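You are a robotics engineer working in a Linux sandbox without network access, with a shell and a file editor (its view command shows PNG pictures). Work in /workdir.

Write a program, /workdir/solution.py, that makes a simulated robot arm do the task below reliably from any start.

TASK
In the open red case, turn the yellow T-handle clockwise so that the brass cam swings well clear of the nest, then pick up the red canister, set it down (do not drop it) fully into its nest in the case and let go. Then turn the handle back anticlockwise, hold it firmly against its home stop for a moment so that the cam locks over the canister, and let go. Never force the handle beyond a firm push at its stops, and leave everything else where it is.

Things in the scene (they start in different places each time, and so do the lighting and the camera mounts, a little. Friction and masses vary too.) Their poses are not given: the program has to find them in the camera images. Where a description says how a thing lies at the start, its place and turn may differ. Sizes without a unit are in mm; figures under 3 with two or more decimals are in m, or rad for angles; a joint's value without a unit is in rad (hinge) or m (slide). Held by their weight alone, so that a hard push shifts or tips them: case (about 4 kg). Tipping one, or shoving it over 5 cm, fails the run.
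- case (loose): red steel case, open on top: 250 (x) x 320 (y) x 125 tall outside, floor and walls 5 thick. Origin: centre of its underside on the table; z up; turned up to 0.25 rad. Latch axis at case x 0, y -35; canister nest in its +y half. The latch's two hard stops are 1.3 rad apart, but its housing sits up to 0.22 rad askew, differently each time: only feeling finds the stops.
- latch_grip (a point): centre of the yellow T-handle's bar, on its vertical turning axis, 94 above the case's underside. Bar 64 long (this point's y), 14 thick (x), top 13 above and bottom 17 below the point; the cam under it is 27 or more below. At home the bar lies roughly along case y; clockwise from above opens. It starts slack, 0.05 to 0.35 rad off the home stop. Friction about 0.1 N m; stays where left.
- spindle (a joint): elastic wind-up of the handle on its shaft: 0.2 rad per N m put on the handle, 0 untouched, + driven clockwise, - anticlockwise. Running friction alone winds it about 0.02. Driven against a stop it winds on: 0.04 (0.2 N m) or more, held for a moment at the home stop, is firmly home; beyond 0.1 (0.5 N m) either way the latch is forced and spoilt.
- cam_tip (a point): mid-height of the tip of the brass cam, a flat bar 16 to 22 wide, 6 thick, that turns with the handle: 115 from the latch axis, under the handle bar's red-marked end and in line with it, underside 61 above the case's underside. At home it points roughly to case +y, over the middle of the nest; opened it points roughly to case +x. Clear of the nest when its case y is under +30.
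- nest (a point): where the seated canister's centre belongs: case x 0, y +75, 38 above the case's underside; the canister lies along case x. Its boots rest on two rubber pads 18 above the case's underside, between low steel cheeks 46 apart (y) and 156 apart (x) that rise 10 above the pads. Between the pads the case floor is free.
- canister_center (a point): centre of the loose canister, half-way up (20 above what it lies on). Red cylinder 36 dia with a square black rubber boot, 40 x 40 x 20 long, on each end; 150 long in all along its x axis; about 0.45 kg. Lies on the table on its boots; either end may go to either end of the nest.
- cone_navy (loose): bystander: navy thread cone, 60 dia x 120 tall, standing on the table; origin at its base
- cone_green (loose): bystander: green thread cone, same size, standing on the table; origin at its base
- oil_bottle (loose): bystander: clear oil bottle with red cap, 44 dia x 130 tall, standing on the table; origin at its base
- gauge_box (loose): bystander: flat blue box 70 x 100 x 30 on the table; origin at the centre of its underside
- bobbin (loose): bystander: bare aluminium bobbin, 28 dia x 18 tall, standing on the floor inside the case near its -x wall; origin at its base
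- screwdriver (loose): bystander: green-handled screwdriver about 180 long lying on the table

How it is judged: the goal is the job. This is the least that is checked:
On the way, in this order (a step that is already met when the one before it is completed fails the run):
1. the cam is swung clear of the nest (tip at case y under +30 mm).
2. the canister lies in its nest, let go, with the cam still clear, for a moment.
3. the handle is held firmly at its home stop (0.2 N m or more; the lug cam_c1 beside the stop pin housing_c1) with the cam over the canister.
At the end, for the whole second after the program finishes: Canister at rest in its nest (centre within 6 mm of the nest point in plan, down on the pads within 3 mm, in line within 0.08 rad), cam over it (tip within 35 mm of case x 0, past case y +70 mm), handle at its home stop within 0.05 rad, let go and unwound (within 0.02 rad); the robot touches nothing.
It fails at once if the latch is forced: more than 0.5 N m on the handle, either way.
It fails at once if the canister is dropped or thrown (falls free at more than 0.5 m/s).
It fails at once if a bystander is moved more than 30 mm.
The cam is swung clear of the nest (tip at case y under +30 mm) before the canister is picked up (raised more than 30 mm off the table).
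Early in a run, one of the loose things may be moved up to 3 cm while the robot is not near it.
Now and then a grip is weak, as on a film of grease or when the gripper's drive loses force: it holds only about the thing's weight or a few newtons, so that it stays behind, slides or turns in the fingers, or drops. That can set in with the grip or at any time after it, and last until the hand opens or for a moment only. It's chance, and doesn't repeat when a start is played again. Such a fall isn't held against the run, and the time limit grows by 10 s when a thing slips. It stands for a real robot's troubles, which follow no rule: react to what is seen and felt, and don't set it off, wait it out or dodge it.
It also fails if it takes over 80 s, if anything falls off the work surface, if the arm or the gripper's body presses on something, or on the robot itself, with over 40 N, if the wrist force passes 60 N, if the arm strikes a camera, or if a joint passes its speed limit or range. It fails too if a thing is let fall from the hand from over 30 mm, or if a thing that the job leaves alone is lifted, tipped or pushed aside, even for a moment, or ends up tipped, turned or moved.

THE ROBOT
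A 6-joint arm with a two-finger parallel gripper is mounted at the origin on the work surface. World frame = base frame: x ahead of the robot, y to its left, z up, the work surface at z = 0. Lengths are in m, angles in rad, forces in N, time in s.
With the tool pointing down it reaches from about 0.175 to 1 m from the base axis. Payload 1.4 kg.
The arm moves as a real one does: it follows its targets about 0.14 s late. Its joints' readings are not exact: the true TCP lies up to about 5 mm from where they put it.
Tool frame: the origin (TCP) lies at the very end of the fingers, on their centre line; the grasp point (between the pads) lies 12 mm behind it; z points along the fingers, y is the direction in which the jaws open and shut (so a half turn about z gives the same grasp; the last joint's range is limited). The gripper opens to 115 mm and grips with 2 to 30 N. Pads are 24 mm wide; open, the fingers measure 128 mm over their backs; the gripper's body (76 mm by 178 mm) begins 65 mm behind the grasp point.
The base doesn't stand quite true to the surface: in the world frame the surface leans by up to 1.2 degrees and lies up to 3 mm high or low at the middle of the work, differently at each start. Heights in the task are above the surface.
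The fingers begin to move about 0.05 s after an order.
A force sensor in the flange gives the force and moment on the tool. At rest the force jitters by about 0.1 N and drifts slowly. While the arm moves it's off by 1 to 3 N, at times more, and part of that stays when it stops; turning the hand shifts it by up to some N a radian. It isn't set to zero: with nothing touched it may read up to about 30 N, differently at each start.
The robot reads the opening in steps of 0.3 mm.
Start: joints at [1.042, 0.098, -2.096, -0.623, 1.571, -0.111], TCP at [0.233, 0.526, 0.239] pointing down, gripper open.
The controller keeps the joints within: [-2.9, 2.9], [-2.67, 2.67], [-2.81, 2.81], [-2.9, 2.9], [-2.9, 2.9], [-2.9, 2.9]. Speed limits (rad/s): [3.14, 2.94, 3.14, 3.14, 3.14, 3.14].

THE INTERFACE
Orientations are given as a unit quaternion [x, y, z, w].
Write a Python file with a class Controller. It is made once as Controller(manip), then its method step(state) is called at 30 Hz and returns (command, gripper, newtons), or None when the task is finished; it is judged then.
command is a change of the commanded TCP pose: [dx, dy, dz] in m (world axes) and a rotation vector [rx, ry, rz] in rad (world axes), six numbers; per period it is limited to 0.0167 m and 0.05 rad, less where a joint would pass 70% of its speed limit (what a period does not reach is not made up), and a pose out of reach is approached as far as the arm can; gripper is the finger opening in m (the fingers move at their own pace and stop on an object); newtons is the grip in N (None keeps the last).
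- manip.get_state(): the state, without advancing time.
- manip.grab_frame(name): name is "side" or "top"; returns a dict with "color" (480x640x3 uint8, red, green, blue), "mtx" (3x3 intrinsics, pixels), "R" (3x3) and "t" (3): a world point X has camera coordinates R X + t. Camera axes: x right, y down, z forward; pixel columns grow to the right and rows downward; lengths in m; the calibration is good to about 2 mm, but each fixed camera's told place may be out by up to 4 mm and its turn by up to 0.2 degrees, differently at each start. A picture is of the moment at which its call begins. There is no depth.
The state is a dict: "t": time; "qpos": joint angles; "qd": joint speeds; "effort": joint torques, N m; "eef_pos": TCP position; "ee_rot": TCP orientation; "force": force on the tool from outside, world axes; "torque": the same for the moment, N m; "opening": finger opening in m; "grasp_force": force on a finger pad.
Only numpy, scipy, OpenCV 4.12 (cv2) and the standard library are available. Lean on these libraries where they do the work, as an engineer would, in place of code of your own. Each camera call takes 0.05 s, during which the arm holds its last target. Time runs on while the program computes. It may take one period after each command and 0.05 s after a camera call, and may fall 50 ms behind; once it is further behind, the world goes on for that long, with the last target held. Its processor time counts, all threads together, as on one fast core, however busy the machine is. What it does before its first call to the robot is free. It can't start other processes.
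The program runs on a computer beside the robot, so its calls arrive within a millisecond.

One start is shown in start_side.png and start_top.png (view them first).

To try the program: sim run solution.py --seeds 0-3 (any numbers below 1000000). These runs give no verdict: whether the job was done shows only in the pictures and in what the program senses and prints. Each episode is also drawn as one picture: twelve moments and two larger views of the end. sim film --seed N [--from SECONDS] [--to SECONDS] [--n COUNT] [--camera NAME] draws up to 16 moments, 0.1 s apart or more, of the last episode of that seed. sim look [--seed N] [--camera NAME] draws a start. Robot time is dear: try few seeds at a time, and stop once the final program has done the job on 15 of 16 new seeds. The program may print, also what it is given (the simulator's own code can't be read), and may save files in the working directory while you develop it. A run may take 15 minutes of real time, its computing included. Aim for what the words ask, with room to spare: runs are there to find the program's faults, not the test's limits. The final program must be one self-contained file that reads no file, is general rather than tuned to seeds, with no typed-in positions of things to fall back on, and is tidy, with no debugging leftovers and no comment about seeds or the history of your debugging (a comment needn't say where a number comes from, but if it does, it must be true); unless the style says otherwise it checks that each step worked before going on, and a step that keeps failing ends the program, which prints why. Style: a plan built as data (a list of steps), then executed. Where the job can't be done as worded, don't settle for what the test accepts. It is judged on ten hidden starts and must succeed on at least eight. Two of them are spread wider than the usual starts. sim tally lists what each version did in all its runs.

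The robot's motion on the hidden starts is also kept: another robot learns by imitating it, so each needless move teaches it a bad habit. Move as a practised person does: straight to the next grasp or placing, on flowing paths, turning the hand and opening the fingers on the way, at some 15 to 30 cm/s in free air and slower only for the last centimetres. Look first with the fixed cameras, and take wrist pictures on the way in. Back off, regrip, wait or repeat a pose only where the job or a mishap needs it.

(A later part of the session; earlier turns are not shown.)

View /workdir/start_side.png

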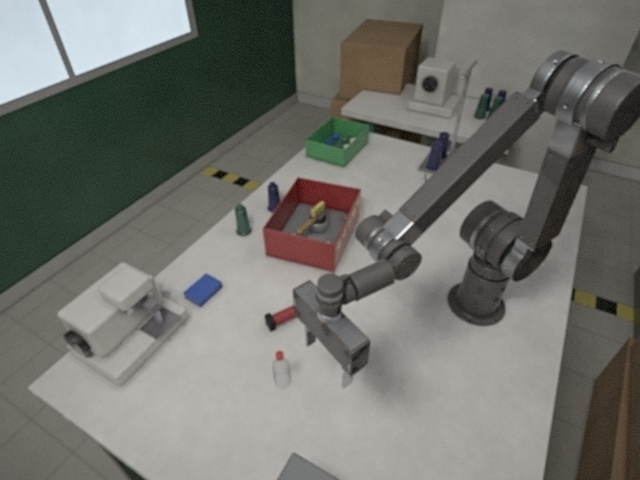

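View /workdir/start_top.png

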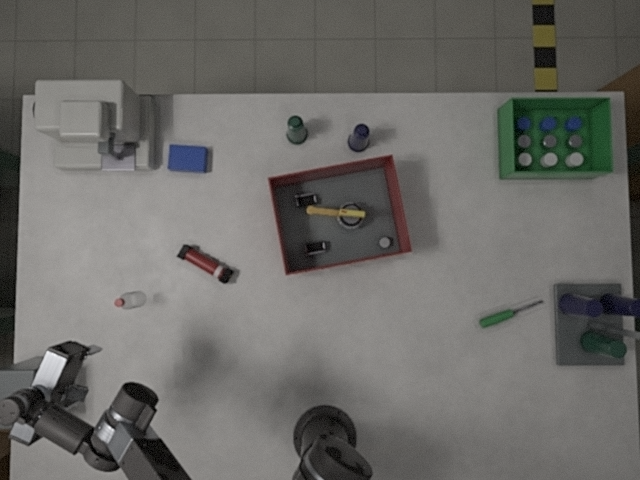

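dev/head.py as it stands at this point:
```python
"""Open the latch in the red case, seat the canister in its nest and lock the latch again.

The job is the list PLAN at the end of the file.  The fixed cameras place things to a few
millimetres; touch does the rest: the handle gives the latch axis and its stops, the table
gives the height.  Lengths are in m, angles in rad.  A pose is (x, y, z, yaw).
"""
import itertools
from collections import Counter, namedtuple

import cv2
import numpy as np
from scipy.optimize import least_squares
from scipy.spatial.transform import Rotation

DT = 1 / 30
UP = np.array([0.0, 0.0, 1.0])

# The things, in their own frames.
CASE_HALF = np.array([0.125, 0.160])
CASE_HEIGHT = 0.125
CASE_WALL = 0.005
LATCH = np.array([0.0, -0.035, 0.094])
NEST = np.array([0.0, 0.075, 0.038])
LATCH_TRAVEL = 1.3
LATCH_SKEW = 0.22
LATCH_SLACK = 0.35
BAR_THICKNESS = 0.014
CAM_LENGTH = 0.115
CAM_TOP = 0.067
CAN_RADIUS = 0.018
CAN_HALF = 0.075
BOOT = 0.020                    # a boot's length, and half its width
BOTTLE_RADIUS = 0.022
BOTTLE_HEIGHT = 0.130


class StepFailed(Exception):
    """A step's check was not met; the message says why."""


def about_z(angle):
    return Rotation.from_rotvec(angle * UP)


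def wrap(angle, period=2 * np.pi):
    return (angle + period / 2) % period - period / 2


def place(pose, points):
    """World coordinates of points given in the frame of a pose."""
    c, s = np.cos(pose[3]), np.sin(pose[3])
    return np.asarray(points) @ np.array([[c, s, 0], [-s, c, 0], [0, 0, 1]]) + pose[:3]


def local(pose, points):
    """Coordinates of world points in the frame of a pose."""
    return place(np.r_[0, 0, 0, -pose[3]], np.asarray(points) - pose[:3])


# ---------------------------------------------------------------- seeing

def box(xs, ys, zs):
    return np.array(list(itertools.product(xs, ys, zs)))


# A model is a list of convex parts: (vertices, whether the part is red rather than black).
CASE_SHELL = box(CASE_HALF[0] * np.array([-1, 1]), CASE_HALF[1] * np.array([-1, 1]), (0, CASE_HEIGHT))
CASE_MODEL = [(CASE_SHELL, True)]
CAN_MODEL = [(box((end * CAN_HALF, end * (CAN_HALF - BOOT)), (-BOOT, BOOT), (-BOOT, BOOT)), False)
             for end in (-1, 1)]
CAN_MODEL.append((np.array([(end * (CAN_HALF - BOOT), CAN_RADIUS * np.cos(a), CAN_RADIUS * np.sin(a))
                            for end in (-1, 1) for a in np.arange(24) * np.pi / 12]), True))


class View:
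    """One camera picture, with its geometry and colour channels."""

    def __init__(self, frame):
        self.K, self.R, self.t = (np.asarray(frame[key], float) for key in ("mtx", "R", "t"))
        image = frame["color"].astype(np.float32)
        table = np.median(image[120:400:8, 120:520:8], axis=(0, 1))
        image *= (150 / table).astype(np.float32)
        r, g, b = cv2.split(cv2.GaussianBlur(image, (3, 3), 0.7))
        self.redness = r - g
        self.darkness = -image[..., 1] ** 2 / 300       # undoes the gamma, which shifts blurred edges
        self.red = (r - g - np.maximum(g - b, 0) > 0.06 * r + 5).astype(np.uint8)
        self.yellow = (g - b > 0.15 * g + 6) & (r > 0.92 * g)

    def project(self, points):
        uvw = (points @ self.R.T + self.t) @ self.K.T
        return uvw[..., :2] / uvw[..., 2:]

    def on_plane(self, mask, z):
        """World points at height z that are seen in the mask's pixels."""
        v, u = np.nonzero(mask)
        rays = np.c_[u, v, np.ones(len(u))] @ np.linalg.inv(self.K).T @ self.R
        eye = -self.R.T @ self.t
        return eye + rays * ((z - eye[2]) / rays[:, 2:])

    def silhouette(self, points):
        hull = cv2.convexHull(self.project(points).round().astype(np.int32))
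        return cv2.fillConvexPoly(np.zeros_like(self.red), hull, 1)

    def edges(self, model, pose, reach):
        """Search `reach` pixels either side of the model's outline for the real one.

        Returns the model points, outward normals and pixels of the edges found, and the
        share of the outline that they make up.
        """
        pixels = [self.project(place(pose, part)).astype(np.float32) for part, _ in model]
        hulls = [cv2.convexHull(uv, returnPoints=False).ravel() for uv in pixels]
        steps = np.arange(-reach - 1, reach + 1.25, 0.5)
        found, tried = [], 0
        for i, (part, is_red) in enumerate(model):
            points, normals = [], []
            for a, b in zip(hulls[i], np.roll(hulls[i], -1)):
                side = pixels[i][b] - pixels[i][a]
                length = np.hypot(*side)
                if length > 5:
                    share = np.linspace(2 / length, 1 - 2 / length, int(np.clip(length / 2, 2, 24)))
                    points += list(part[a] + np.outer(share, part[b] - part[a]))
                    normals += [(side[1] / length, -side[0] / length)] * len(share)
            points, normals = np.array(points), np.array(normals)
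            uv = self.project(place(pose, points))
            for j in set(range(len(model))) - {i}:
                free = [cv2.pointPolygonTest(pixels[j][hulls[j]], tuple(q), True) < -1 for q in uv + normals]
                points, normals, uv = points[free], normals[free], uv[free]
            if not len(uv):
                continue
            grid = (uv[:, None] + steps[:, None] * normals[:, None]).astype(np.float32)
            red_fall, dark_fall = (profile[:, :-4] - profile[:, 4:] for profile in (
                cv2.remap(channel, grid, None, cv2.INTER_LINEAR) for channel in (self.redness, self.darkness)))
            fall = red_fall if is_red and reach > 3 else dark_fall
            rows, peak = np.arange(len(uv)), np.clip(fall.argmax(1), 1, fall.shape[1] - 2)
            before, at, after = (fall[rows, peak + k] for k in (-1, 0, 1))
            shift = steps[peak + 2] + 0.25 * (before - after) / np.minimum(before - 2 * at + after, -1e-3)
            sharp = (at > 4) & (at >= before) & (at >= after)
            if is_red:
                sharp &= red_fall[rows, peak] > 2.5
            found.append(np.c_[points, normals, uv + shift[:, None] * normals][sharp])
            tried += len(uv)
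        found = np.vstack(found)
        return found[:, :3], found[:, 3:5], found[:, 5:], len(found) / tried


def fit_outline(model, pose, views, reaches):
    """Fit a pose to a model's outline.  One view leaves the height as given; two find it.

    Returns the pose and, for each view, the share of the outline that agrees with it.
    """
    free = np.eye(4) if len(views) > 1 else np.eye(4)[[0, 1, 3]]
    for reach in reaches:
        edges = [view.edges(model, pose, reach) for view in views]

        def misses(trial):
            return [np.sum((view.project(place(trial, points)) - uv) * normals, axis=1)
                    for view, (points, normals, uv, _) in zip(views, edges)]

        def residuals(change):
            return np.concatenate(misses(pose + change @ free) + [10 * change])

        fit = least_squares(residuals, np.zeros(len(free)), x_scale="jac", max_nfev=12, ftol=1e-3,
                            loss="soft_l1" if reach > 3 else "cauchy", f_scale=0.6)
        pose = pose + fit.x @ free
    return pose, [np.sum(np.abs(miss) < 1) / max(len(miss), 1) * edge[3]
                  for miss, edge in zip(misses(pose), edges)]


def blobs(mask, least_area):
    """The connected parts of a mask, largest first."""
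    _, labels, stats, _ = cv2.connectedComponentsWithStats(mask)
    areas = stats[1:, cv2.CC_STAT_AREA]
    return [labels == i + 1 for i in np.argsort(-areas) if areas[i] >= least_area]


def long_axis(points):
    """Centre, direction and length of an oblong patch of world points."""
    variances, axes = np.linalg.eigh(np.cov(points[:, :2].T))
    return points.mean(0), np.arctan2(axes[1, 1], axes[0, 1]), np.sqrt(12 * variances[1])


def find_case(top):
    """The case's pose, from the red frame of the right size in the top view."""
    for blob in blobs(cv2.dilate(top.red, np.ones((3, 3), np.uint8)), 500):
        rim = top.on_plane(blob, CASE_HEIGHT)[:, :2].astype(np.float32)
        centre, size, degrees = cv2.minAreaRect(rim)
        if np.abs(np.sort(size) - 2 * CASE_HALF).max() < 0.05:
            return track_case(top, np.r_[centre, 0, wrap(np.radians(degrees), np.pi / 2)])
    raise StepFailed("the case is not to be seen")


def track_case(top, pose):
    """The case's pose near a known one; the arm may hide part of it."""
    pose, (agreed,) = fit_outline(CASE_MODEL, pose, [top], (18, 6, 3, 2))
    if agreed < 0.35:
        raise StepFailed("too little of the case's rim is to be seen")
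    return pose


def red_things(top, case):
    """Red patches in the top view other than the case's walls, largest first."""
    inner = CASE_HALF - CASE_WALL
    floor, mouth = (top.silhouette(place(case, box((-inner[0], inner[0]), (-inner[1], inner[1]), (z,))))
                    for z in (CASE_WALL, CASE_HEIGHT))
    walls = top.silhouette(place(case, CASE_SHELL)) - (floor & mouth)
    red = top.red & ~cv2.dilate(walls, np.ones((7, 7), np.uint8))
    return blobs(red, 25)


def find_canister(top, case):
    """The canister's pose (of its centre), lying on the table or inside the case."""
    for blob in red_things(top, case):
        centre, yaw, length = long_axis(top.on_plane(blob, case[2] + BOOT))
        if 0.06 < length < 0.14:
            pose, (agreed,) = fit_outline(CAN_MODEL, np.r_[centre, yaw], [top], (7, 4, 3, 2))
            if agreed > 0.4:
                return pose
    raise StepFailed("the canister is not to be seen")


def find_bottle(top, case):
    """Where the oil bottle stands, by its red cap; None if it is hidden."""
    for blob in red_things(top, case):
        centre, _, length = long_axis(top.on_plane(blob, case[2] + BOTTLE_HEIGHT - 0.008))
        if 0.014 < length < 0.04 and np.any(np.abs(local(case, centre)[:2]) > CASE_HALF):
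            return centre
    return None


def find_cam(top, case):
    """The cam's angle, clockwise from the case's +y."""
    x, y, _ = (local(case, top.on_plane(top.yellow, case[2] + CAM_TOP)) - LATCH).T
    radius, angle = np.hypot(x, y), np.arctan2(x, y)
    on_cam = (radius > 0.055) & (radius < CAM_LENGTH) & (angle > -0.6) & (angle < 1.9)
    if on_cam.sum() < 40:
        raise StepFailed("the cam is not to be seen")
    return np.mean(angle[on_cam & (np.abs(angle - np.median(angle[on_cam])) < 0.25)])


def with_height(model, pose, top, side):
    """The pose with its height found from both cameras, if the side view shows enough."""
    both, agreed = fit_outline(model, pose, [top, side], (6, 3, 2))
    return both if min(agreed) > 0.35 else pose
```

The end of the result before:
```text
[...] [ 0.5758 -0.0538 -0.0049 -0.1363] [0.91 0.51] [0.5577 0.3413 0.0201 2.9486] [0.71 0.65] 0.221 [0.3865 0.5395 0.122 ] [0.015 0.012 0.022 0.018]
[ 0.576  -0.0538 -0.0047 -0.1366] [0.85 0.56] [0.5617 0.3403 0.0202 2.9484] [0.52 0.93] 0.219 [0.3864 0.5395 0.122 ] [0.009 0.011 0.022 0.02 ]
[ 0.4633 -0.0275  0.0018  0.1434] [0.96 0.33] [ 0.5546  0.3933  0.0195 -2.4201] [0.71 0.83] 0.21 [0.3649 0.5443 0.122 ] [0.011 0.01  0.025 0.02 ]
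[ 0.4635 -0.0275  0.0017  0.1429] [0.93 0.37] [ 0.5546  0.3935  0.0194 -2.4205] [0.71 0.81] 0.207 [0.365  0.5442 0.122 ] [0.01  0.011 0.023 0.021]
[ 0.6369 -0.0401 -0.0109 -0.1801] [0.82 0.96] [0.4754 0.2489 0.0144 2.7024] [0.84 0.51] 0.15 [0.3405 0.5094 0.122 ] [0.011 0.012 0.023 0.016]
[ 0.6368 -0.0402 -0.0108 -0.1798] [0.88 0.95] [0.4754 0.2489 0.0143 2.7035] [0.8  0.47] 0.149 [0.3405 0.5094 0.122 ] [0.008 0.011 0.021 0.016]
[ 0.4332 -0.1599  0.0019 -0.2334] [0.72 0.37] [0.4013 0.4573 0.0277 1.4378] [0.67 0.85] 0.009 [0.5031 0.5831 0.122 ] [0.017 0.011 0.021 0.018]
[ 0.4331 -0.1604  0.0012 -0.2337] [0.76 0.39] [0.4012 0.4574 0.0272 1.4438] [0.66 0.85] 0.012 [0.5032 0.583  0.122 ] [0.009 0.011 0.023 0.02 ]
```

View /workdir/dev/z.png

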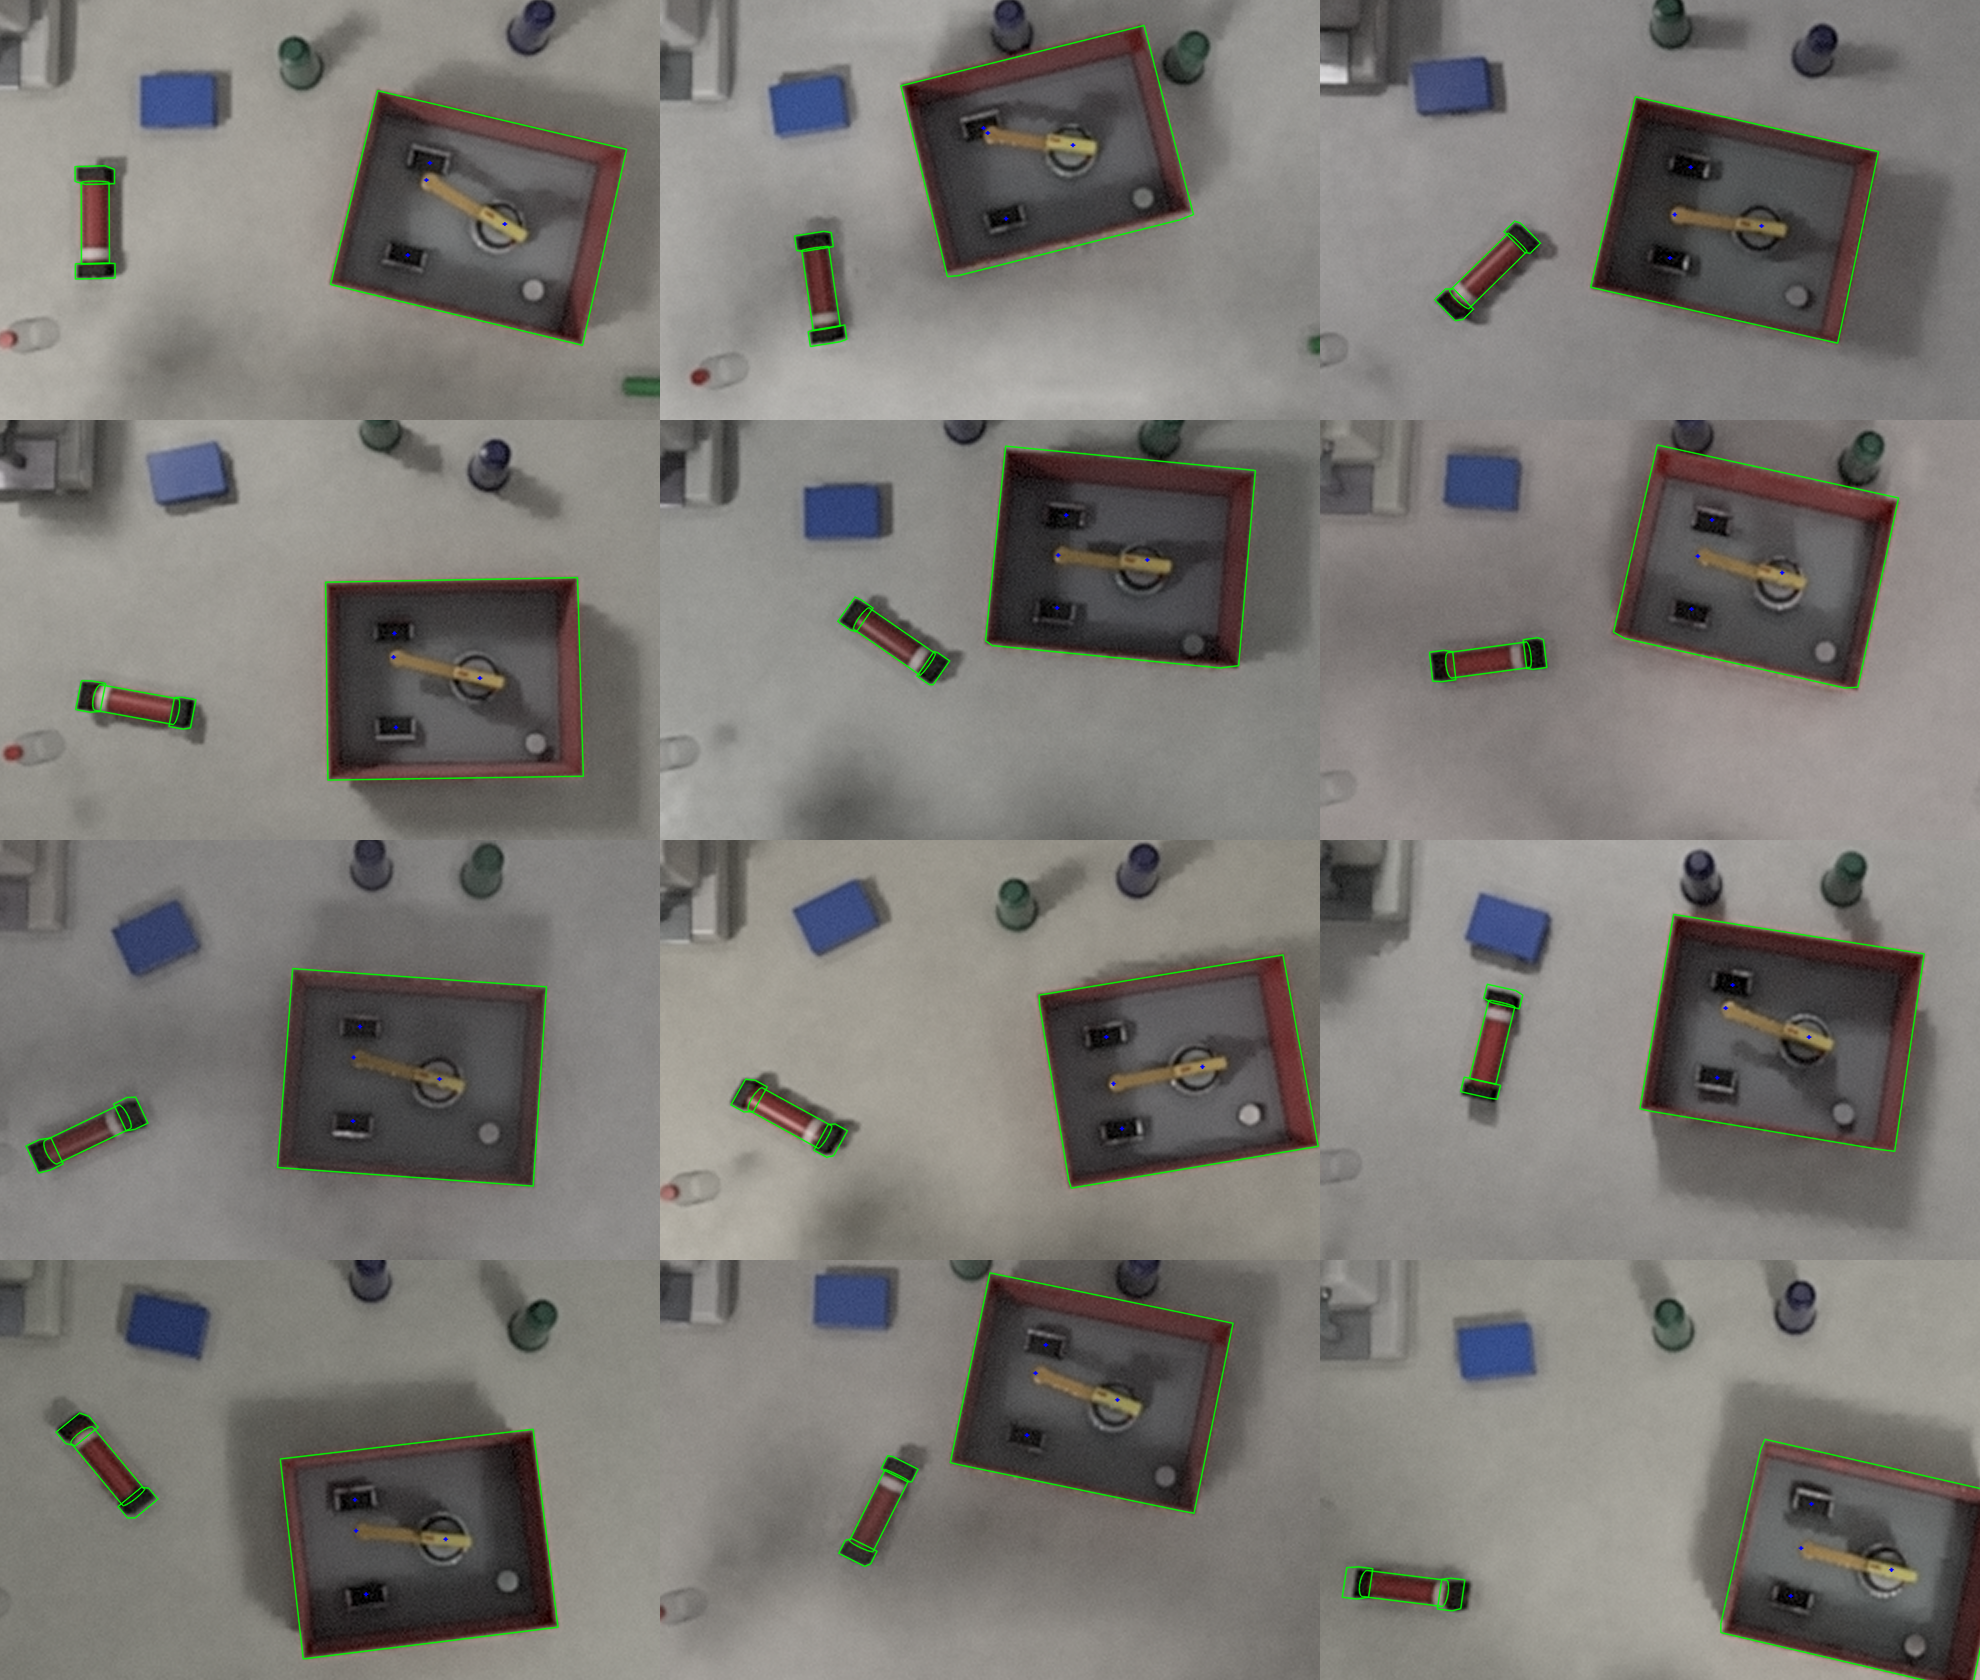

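```bash
cd /workdir; python3 - <<'E'
s=open('dev/head.py').read()
a=s.index('def fit_outline'); b=s.index('def blobs')
s=s[:a]+'''def fit_outline(view, model, pose, reaches):
    """Fit x, y and yaw to the model's outline.  Also returns the share of it that agrees."""
    free = np.eye(4)[[0, 1, 3]]
    for reach in reaches:
        points, normals, uv, seen = view.edges(model, pose, reach)

        def misses(change):
            return np.sum((view.project(place(pose + change @ free, points)) - uv) * normals, axis=1)

        fit = least_squares(lambda change: np.r_[misses(change), 10 * change], np.zeros(3), x_scale="jac",
                            loss="soft_l1" if reach > 3 else "cauchy", f_scale=0.6, max_nfev=12, ftol=1e-3)
        agreed = seen * np.sum(np.abs(misses(fit.x)) < 1) / max(len(uv), 1)
        pose = pose + fit.x @ free
    return pose, agreed


'''+s[b:]
a=s.index('def track_case'); b=s.index('def find_bottle')
s=s[:a]+'''def track_case(top, pose):
    """The case's pose near a known one; the arm may hide part of it."""
    pose, agreed = fit_outline(top, CASE_MODEL, pose, (18, 6, 3, 2))
    if agreed < 0.35:
        raise StepFailed("too little of the case's rim is to be seen")
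    return pose


def red_things(view, case):
    """Red patches other than the case's walls, largest first."""
    inner = CASE_HALF - CASE_WALL
    floor, mouth = (view.silhouette(place(case, box((-inner[0], inner[0]), (-inner[1], inner[1]), (z,))))
                    for z in (CASE_WALL, CASE_HEIGHT))
    walls = view.silhouette(place(case, CASE_SHELL)) - (floor & mouth)
    return blobs(view.red & ~cv2.dilate(walls, np.ones((9, 9), np.uint8)), 25)


def find_canister(view, case, z):
    """The pose of the canister's centre, taken to be at height z; None if it is hidden."""
    for blob in red_things(view, case):
        centre, yaw, length = long_axis(view.on_plane(blob, z))
        if 0.06 < length < 0.14:
            pose, agreed = fit_outline(view, CAN_MODEL, np.r_[centre, yaw], (7, 4, 3, 2))
            if agreed > 0.5:
                return pose
    return None


'''+s[b:]
a=s.index('def with_height')
s=s[:a]+'''def with_height(top, side, model, pose):
    """A pose from the top view, moved along its line of sight to where the side view sees it."""
    other, agreed = fit_outline(side, model, pose, (7, 4, 3, 2))
    if agreed < 0.4:
        return pose
    centre = np.vstack([part for part, _ in model]).mean(0)
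    here, there = place(pose, centre), place(other, centre)
    along = np.linalg.lstsq(np.c_[here - top.eye, side.eye - there], there - here, rcond=None)[0][0]
    return fit_outline(top, model, pose + np.r_[along * (here - top.eye), 0], (2,))[0]

'''
s=s.replace('''        eye = -self.R.T @ self.t
        return eye + rays * ((z - eye[2]) / rays[:, 2:])''','''        return self.eye + rays * ((z - self.eye[2]) / rays[:, 2:])''').replace('''        image = frame["color"]''','''        self.eye = -self.R.T @ self.t
        image = frame["color"]''')
open('dev/head.py','w').write(s)
E
cat > dev/tail.py <<'E'

# ---------------------------------------------------------------- moving

SPEED = 0.28
ACCELERATION = 0.9
TURN_SPEED = 1.3
LAG = 0.125                     # how late the arm follows
STIFFNESS = 8000.0              # of the arm against a push on the tool, N/m


def hand(yaw, roll=0.0):
    """The hand pointing down with its x axis at `yaw`, rolled about that axis."""
    return Rotation.from_euler("xz", [np.pi + roll, yaw])


def rounded_path(corners, radius=0.07):
    """Points about a millimetre apart along a polyline whose corners are rounded off."""
    corners = [corners[0]] + [b for a, b in zip(corners, corners[1:]) if np.linalg.norm(b - a) > 1e-4]
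    knots, u = [corners[0]], np.linspace(0, 1, 60)[:, None]
    for i in range(1, len(corners) - 1):
        ends = []
        for j in (i - 1, i + 1):
            leg = corners[j] - corners[i]
            most = 0.5 if 0 < j < len(corners) - 1 else 0.9
            ends.append(corners[i] + leg * min(radius / np.linalg.norm(leg), most))
        knots += list((1 - u) ** 2 * ends[0] + 2 * u * (1 - u) * corners[i] + u ** 2 * ends[1])
    knots = np.array(knots + [corners[-1]] * (2 if len(corners) == 1 else 1))
    along = np.r_[0, np.cumsum(np.linalg.norm(np.diff(knots, axis=0), axis=1) + 1e-7)]
    s = np.linspace(0, along[-1], max(int(along[-1] / 0.001), 20))
    return s, np.column_stack([np.interp(s, along, axis) for axis in knots.T])


class Arm:
    """Motions as generators that yield one command a period, and the force readings."""

    def __init__(self, state):
        self.target = np.array(state["eef_pos"], float)
        self.target_rot = Rotation.from_quat(state["ee_rot"])
        self.speed = 0.0
        self.opening, self.grip = state["opening"], 10.0
        self.readings = deque(maxlen=5)
        self.sense(state)
        self.tare()

    def sense(self, state):
        self.state = state
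        self.pos = np.array(state["eef_pos"], float)
        self.rot = Rotation.from_quat(state["ee_rot"])
        self.readings.append(self.rot.inv().apply([state["force"], state["torque"]]))

    def tare(self):
        """Take the present reading as zero.  The sensor's offset turns with the hand."""
        self.zero = np.mean(self.readings, axis=0)

    @property
    def force(self):
        return self.rot.apply(self.readings[-1][0] - self.zero[0])

    @property
    def torque(self):
        return self.rot.apply(self.readings[-1][1] - self.zero[1])

    @property
    def yaw(self):
        x = self.rot.apply([1, 0, 0])
        return np.arctan2(x[1], x[0])

    def nudge(self, shift=(0, 0, 0), turn=(0, 0, 0)):
        """One period's command."""
        self.target = self.target + shift
        self.target_rot = Rotation.from_rotvec(turn) * self.target_rot
        self.speed = np.linalg.norm(shift) / DT
        return np.r_[shift, turn].astype(float), self.opening, self.grip

    def pause(self, seconds):
        for _ in range(round(seconds / DT)):
            yield self.nudge()

    def move(self, corners, rot=None, turning=(0, 0), end_speed=0.0, until=None):
        """Flow through the corners to the last; returns True if `until(distance left)` ended it.

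        The hand turns to `rot` on the way, but not within the `turning` distances of the
        path's start and end.
        """
        s, points = rounded_path([self.target] + list(corners))
        ds, start_rot = s[1], self.target_rot
        turn = np.zeros(3) if rot is None else (rot * start_rot.inv()).as_rotvec()
        first, last = np.array(turning) * min(1, 0.8 * s[-1] / max(sum(turning), 1e-9))
        u = np.clip((s - first) / (s[-1] - first - last), 0, 1)
        turned = u * u * (3 - 2 * u)
        bend = np.linalg.norm(np.gradient(np.gradient(points, ds, axis=0), ds, axis=0), axis=1)
        v = np.minimum(np.sqrt(1.5 * ACCELERATION / (bend + 1e-6)),
                       TURN_SPEED / (np.linalg.norm(turn) * np.gradient(turned, ds) + 1e-6)).clip(max=SPEED)
        v[0], v[-1] = min(self.speed, SPEED), end_speed
        gain = 2 * ACCELERATION * s
        v = np.sqrt(np.minimum(np.minimum.accumulate(v ** 2 - gain) + gain,
                               np.minimum.accumulate((v ** 2 + gain)[::-1])[::-1] - gain).clip(min=0))
        times = np.r_[0, np.cumsum(2 * ds / (v[1:] + v[:-1] + 1e-9))]
        for t in np.arange(DT, times[-1] + DT, DT):
            point = np.array([np.interp(t, times, axis) for axis in points.T])
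            pointing = Rotation.from_rotvec(np.interp(t, times, turned) * turn) * start_rot
            yield self.nudge(point - self.target, (pointing * self.target_rot.inv()).as_rotvec())
            if until and until(s[-1] - np.interp(t, times, s)):
                return True
        return False

    def give_way(self, force):
        """The shift for this period that eases a force on the tool."""
        return np.clip(3.0 * force / STIFFNESS, -0.03, 0.03) * DT

    def feel_down(self, lowest, speed):
        """Descend until something carries the hand; returns False if nothing does."""
        history = deque(maxlen=8)
        while self.target[2] > lowest:
            yield self.nudge(-speed * DT * UP)
            history.append(self.force[2])
            if history[-1] - min(history) > 2.5:
                yield self.nudge((self.pos[2] - self.target[2]) * UP)
                return True
        return False

    def close(self, width, newtons):
        """Close on a thing of known width, letting it centre the hand between the jaws."""
        self.tare()
        self.opening, self.grip = 0.0, 8.0
        steady = 0
        for _ in range(60):
            jaw = self.rot.apply([0, 1, 0])
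            yield self.nudge(self.give_way(jaw * (self.force @ jaw)) * [1, 1, 0])
            if self.state["opening"] < width + 0.0015:
                self.grip = newtons
                steady += 1
                if steady >= 5:
                    break
        return abs(self.state["opening"] - width) < 0.002

    def open(self, width):
        self.opening = width
        for _ in range(30):
            yield self.nudge()
            if self.state["opening"] > width - 0.008:
                break


# ---------------------------------------------------------------- the job

OVER_WALLS = 0.175              # fingertip height at which the hand and its load clear everything
BAR_OPENING = 0.046
BAR_GRIP = 20.0
BAR_DEPTH = 0.008               # fingertips below the bar's centre
CAN_OPENING = 0.064
CAN_GRIP = 30.0
CAN_ROLL = 0.12                 # leans the gripper's body off the wall beside the nest
BODY_HALF = np.array([0.038, 0.089])
FEEL_SPEED = 0.25               # rad/s near a stop
HOME_TORQUE = 0.33


class Job:
    """The steps of the job and what has been learnt about the scene.

    Poses of things are kept as the top camera sees them; `offset` turns them into arm positions.
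    """

    def __init__(self, manip, arm):
        self.manip, self.arm = manip, arm
        self.case = self.can = self.bottle = None
        self.cam = self.open_stop = None
        self.offset = np.zeros(3)

    def view(self, name):
        return View(self.manip.grab_frame(name))

    def latch(self):
        return place(self.case, LATCH) + self.offset

    def bar_yaw(self):
        return self.case[3] + np.pi / 2 - self.cam

    def over(self, point):
        return np.r_[point[:2], self.case[2] + OVER_WALLS + 0.03]

    def survey(self):
        top = self.view("top")
        self.case = find_case(top)
        self.cam = find_cam(top, self.case)
        yield self.arm.nudge()

    def reach_handle(self):
        arm = self.arm
        arm.opening = BAR_OPENING
        yield from arm.move([self.over(self.latch()), self.latch()], hand(self.bar_yaw()), (0, 0.2),
                            until=lambda left: left < 0.24)
        self.case = track_case(self.view("top"), self.case)
        yield from self.onto_handle([self.over(self.latch())])

    def onto_handle(self, corners, clear=0.0):
        arm = self.arm
        goal = self.latch() - BAR_DEPTH * UP
        yield from arm.move(corners + [goal + 0.035 * UP], hand(self.bar_yaw()), (clear, 0.02), end_speed=0.1)
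        arm.tare()
        if (yield from arm.move([goal], until=lambda left: arm.force[2] > 8)):
            raise StepFailed("a finger landed on the handle")
        yield from arm.pause(0.1)

    def grip_handle(self):
        if not (yield from self.arm.close(BAR_THICKNESS, BAR_GRIP)):
            raise StepFailed("the fingers did not close on the handle's bar")

    def twist(self, rate):
        """One period of turning the handle (anticlockwise positive) about its own axis."""
        arm = self.arm
        yield arm.nudge(arm.give_way(arm.force * [1, 1, 0]), rate * DT * UP)
        self.cam = wrap(self.case[3] + np.pi / 2 - arm.yaw)

    def sweep(self, sense, free, most):
        """Turn briskly through the angle known to be free, then slowly until a stop is felt."""
        arm = self.arm
        turned, rate, drags, track = 0.0, 0.0, [], []
        while turned < most:
            rate = min(rate + 4 * DT, 1.1, FEEL_SPEED + 4 * max(free - turned, 0))
            yield from self.twist(sense * rate)
            turned += rate * DT
            drags.append(-sense * arm.torque[2])
            track.append(np.r_[arm.pos[:2], arm.rot.apply([0, 1, 0])[:2]])
            running = np.median(drags[-20:-3]) if len(drags) > 16 else 0.2
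            if np.mean(drags[-2:]) > min(running + 0.06, 0.26):
                return np.array(track)
        raise StepFailed("the handle met no stop")

    def unwind(self):
        arm = self.arm
        ahead = (arm.target_rot * arm.rot.inv()).as_rotvec()[2]
        back = 0.2 * arm.torque[2] - ahead
        for _ in range(3):
            yield from self.twist(back / (3 * DT))

    def swing_open(self):
        arm = self.arm
        nearest = max(self.cam - LATCH_SLACK, -LATCH_SKEW) + LATCH_TRAVEL
        track = yield from self.sweep(-1, nearest - 0.05 - self.cam, LATCH_TRAVEL + 0.2)
        self.open_stop = self.cam + 0.2 * -arm.torque[2]
        yield from self.unwind()
        if LATCH[1] + CAM_LENGTH * np.cos(self.cam) > 0.028:
            raise StepFailed("the cam stopped short of clearing the nest")
        jaws = track[:, 2:]
        self.axis = np.linalg.lstsq(jaws, np.sum(jaws * track[:, :2], axis=1), rcond=None)[0]

    def leave_handle(self):
        arm = self.arm
        arm.opening = BAR_OPENING
        yield arm.nudge()
        top = self.view("top")
        self.case = track_case(top, self.case)
        self.can = find_canister(top, self.case, self.case[2] + BOOT)
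        self.bottle = find_bottle(top, self.case)
        side = self.view("side")
        self.case = with_height(top, side, CASE_MODEL, self.case)
        self.can = with_height(top, side, CAN_MODEL, self.can)
        self.offset[:2] = self.axis - place(self.case, LATCH)[:2]
        yield from arm.open(BAR_OPENING)

    def reach_canister(self):
        arm = self.arm
        self.yaw = yaw = wrap(self.can[3] - 0.2, np.pi) + 0.2
        rot = hand(yaw, CAN_ROLL)
        centre = self.can[:3] + self.offset
        goal = centre + rot.apply([0, 0, 0.015])
        arm.opening = CAN_OPENING
        yield from arm.move([self.over(arm.target), self.over(goal), goal + 0.010 * UP], rot, (0.04, 0.09),
                            end_speed=0.02)
        if not (yield from arm.feel_down(goal[2] - 0.015, 0.02)):
            raise StepFailed("the fingers did not find the table")
        table = arm.pos[2] - 0.5 * (CAN_OPENING + 0.013) * np.sin(CAN_ROLL)
        self.offset[2] = table + BOOT - self.can[2]
        yield arm.nudge(0.0015 * UP)
        yield from arm.pause(0.15)

    def grip_canister(self):
        arm = self.arm
        if not (yield from arm.close(2 * CAN_RADIUS, CAN_GRIP)):
            raise StepFailed("the fingers did not close on the canister")
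        held = arm.rot.inv().apply(self.can[:3] + self.offset - arm.pos)
        self.seen_held = held
        self.held = held * [1, 0, 1]

    def carry(self):
        arm = self.arm
        rot = hand(self.case[3], CAN_ROLL)
        self.seat = seat = place(self.case, NEST) + self.offset - rot.apply(self.held)
        yield from arm.move([self.over(arm.target), self.over(seat), seat + 0.018 * UP], rot, (0.12, 0.1),
                            end_speed=0.02)

    def set_down(self):
        arm = self.arm
        if not (yield from arm.feel_down(self.seat[2] - 0.015, 0.02)):
            raise StepFailed("the canister did not find the nest")
        self.touch = arm.pos - self.seat
        for _ in range(25):
            yield arm.nudge(arm.give_way((arm.force[2] - 3) * UP))
        self.pressed = arm.pos - self.seat

    def return_to_handle(self):
        arm = self.arm
        yield from arm.open(0.052)
        low = lambda p: np.r_[p[:2], self.latch()[2] + 0.055]
        yield from self.onto_handle([low(arm.target), low(self.latch())], 0.04)

    def lock(self):
        arm = self.arm
        home = self.open_stop - LATCH_TRAVEL
        yield from self.sweep(1, self.cam - home - 0.07, LATCH_TRAVEL + 0.2)
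        held = 0
        for _ in range(120):
            push = -arm.torque[2]
            yield from self.twist(np.clip(0.6 * (HOME_TORQUE - push), -0.3, FEEL_SPEED))
            held = held + DT if push > HOME_TORQUE - 0.05 else 0
            if held > 0.6:
                break
        self.travel = self.open_stop - self.cam - 0.2 * push
        yield from self.unwind()
        yield from arm.pause(0.1)

    def withdraw(self):
        arm = self.arm
        yield from arm.open(BAR_OPENING)
        yield from arm.move([self.over(arm.target), self.over(arm.target) + [-0.2, 0, 0.02]])
        yield from arm.pause(0.1)
        self.view("top")


Step = namedtuple("Step", "name action")
PLAN = [Step(f.__name__, f) for f in (Job.survey, Job.reach_handle, Job.grip_handle, Job.swing_open, Job.leave_handle,
        Job.reach_canister, Job.grip_canister, Job.carry, Job.set_down, Job.return_to_handle, Job.grip_handle, Job.lock, Job.withdraw)]


class Controller:
    def __init__(self, manip):
        self.manip = manip
        self.arm = self.job = self.commands = None

    def step(self, state):
        if self.arm is None:
            self.arm = Arm(state)
            self.job = Job(self.manip, self.arm)
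            self.commands = self.execute()
        self.arm.sense(state)
        return next(self.commands, None)

    def execute(self):
        for step in PLAN:
            self.current = step.name
            try:
                yield from step.action(self.job)
            except StepFailed as e:
                print(e); return
E
sed -i 's/import Counter, namedtuple/import Counter, deque, namedtuple/' dev/head.py
cat > dev/logwrap.py <<'E'

import pickle as _pk, os as _os, time as _time
_Base = Controller
class _M:
    def __init__(s, m): s.m, s.frames = m, []
    def get_state(s): return s.m.get_state()
    def grab_frame(s, n):
        f = s.m.grab_frame(n); s.frames.append((n, s.m.get_state()['t'], f)); return f
class Controller(_Base):
    def __init__(s, m):
        s._m = _M(m); super().__init__(s._m); s._log = []; s._last = None
        s._name = '/workdir/data/run_%d_%d.pkl' % (_time.time(), _os.getpid())
    def _save(s):
        _pk.dump((s._log, s._m.frames), open(s._name, 'wb'))
    def step(s, st):
        try: r = super().step(st)
        except Exception: s._save(); raise
        a = s.arm
        cur = getattr(s.job, '_cur', None) or s.current
        s._log.append(dict(st, step=cur, tp=a.target.copy(), tq=a.target_rot.as_quat(), F=a.force, T=a.torque, op=a.opening))
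        if cur != s._last:
            s._last = cur; s._save()
            s._log[-1]['job'] = {k: np.copy(v) for k, v in vars(s.job).items() if isinstance(v, (float, np.ndarray))}
        if r is None:
            s._log[-1]['job'] = {k: np.copy(v) for k, v in vars(s.job).items() if isinstance(v, (float, np.ndarray))}
            s._save(); print(s._name, 't=%.1f' % st['t'])
            print({k: np.round(v, 4).tolist() for k, v in s._log[-1]['job'].items()})
        return r
E
cat > dev/show.py <<'E'
import pickle,sys,glob,numpy as np
from scipy.spatial.transform import Rotation as Rot
f=sys.argv[1]; f=sorted(glob.glob('data/run_*'))[int(f)] if not f.endswith('pkl') else f
log,fr=pickle.load(open(f,'rb')); n=int(sys.argv[2]); names=sys.argv[3:]
fm=lambda v,w,p:' '.join('%*.*f'%(w,p,x) for x in v)
for l in log[::n]:
    if names and not any(k in l['step'] for k in names): continue
    R=Rot.from_quat(l['ee_rot']); x=R.apply([1,0,0])
    print('%5.2f %-10s'%(l['t'],l['step'][:10]),fm(l['eef_pos']*1e3,6,1),'|',fm((l['tp']-l['eef_pos'])*1e3,5,1),'| %.3f'%np.arctan2(x[1],x[0]),fm((Rot.from_quat(l['tq'])*R.inv()).as_rotvec()*1e3,4,0),'|',fm(l['F'],5,1),'|',fm(l['T'],6,3),'| %.1f %.1f'%(l['opening']*1e3,l['grasp_force']))
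E
cat dev/head.py dev/tail.py dev/logwrap.py > dev/try.py; sim run dev/try.py --seeds 0; python3 dev/show.py -1 2
```

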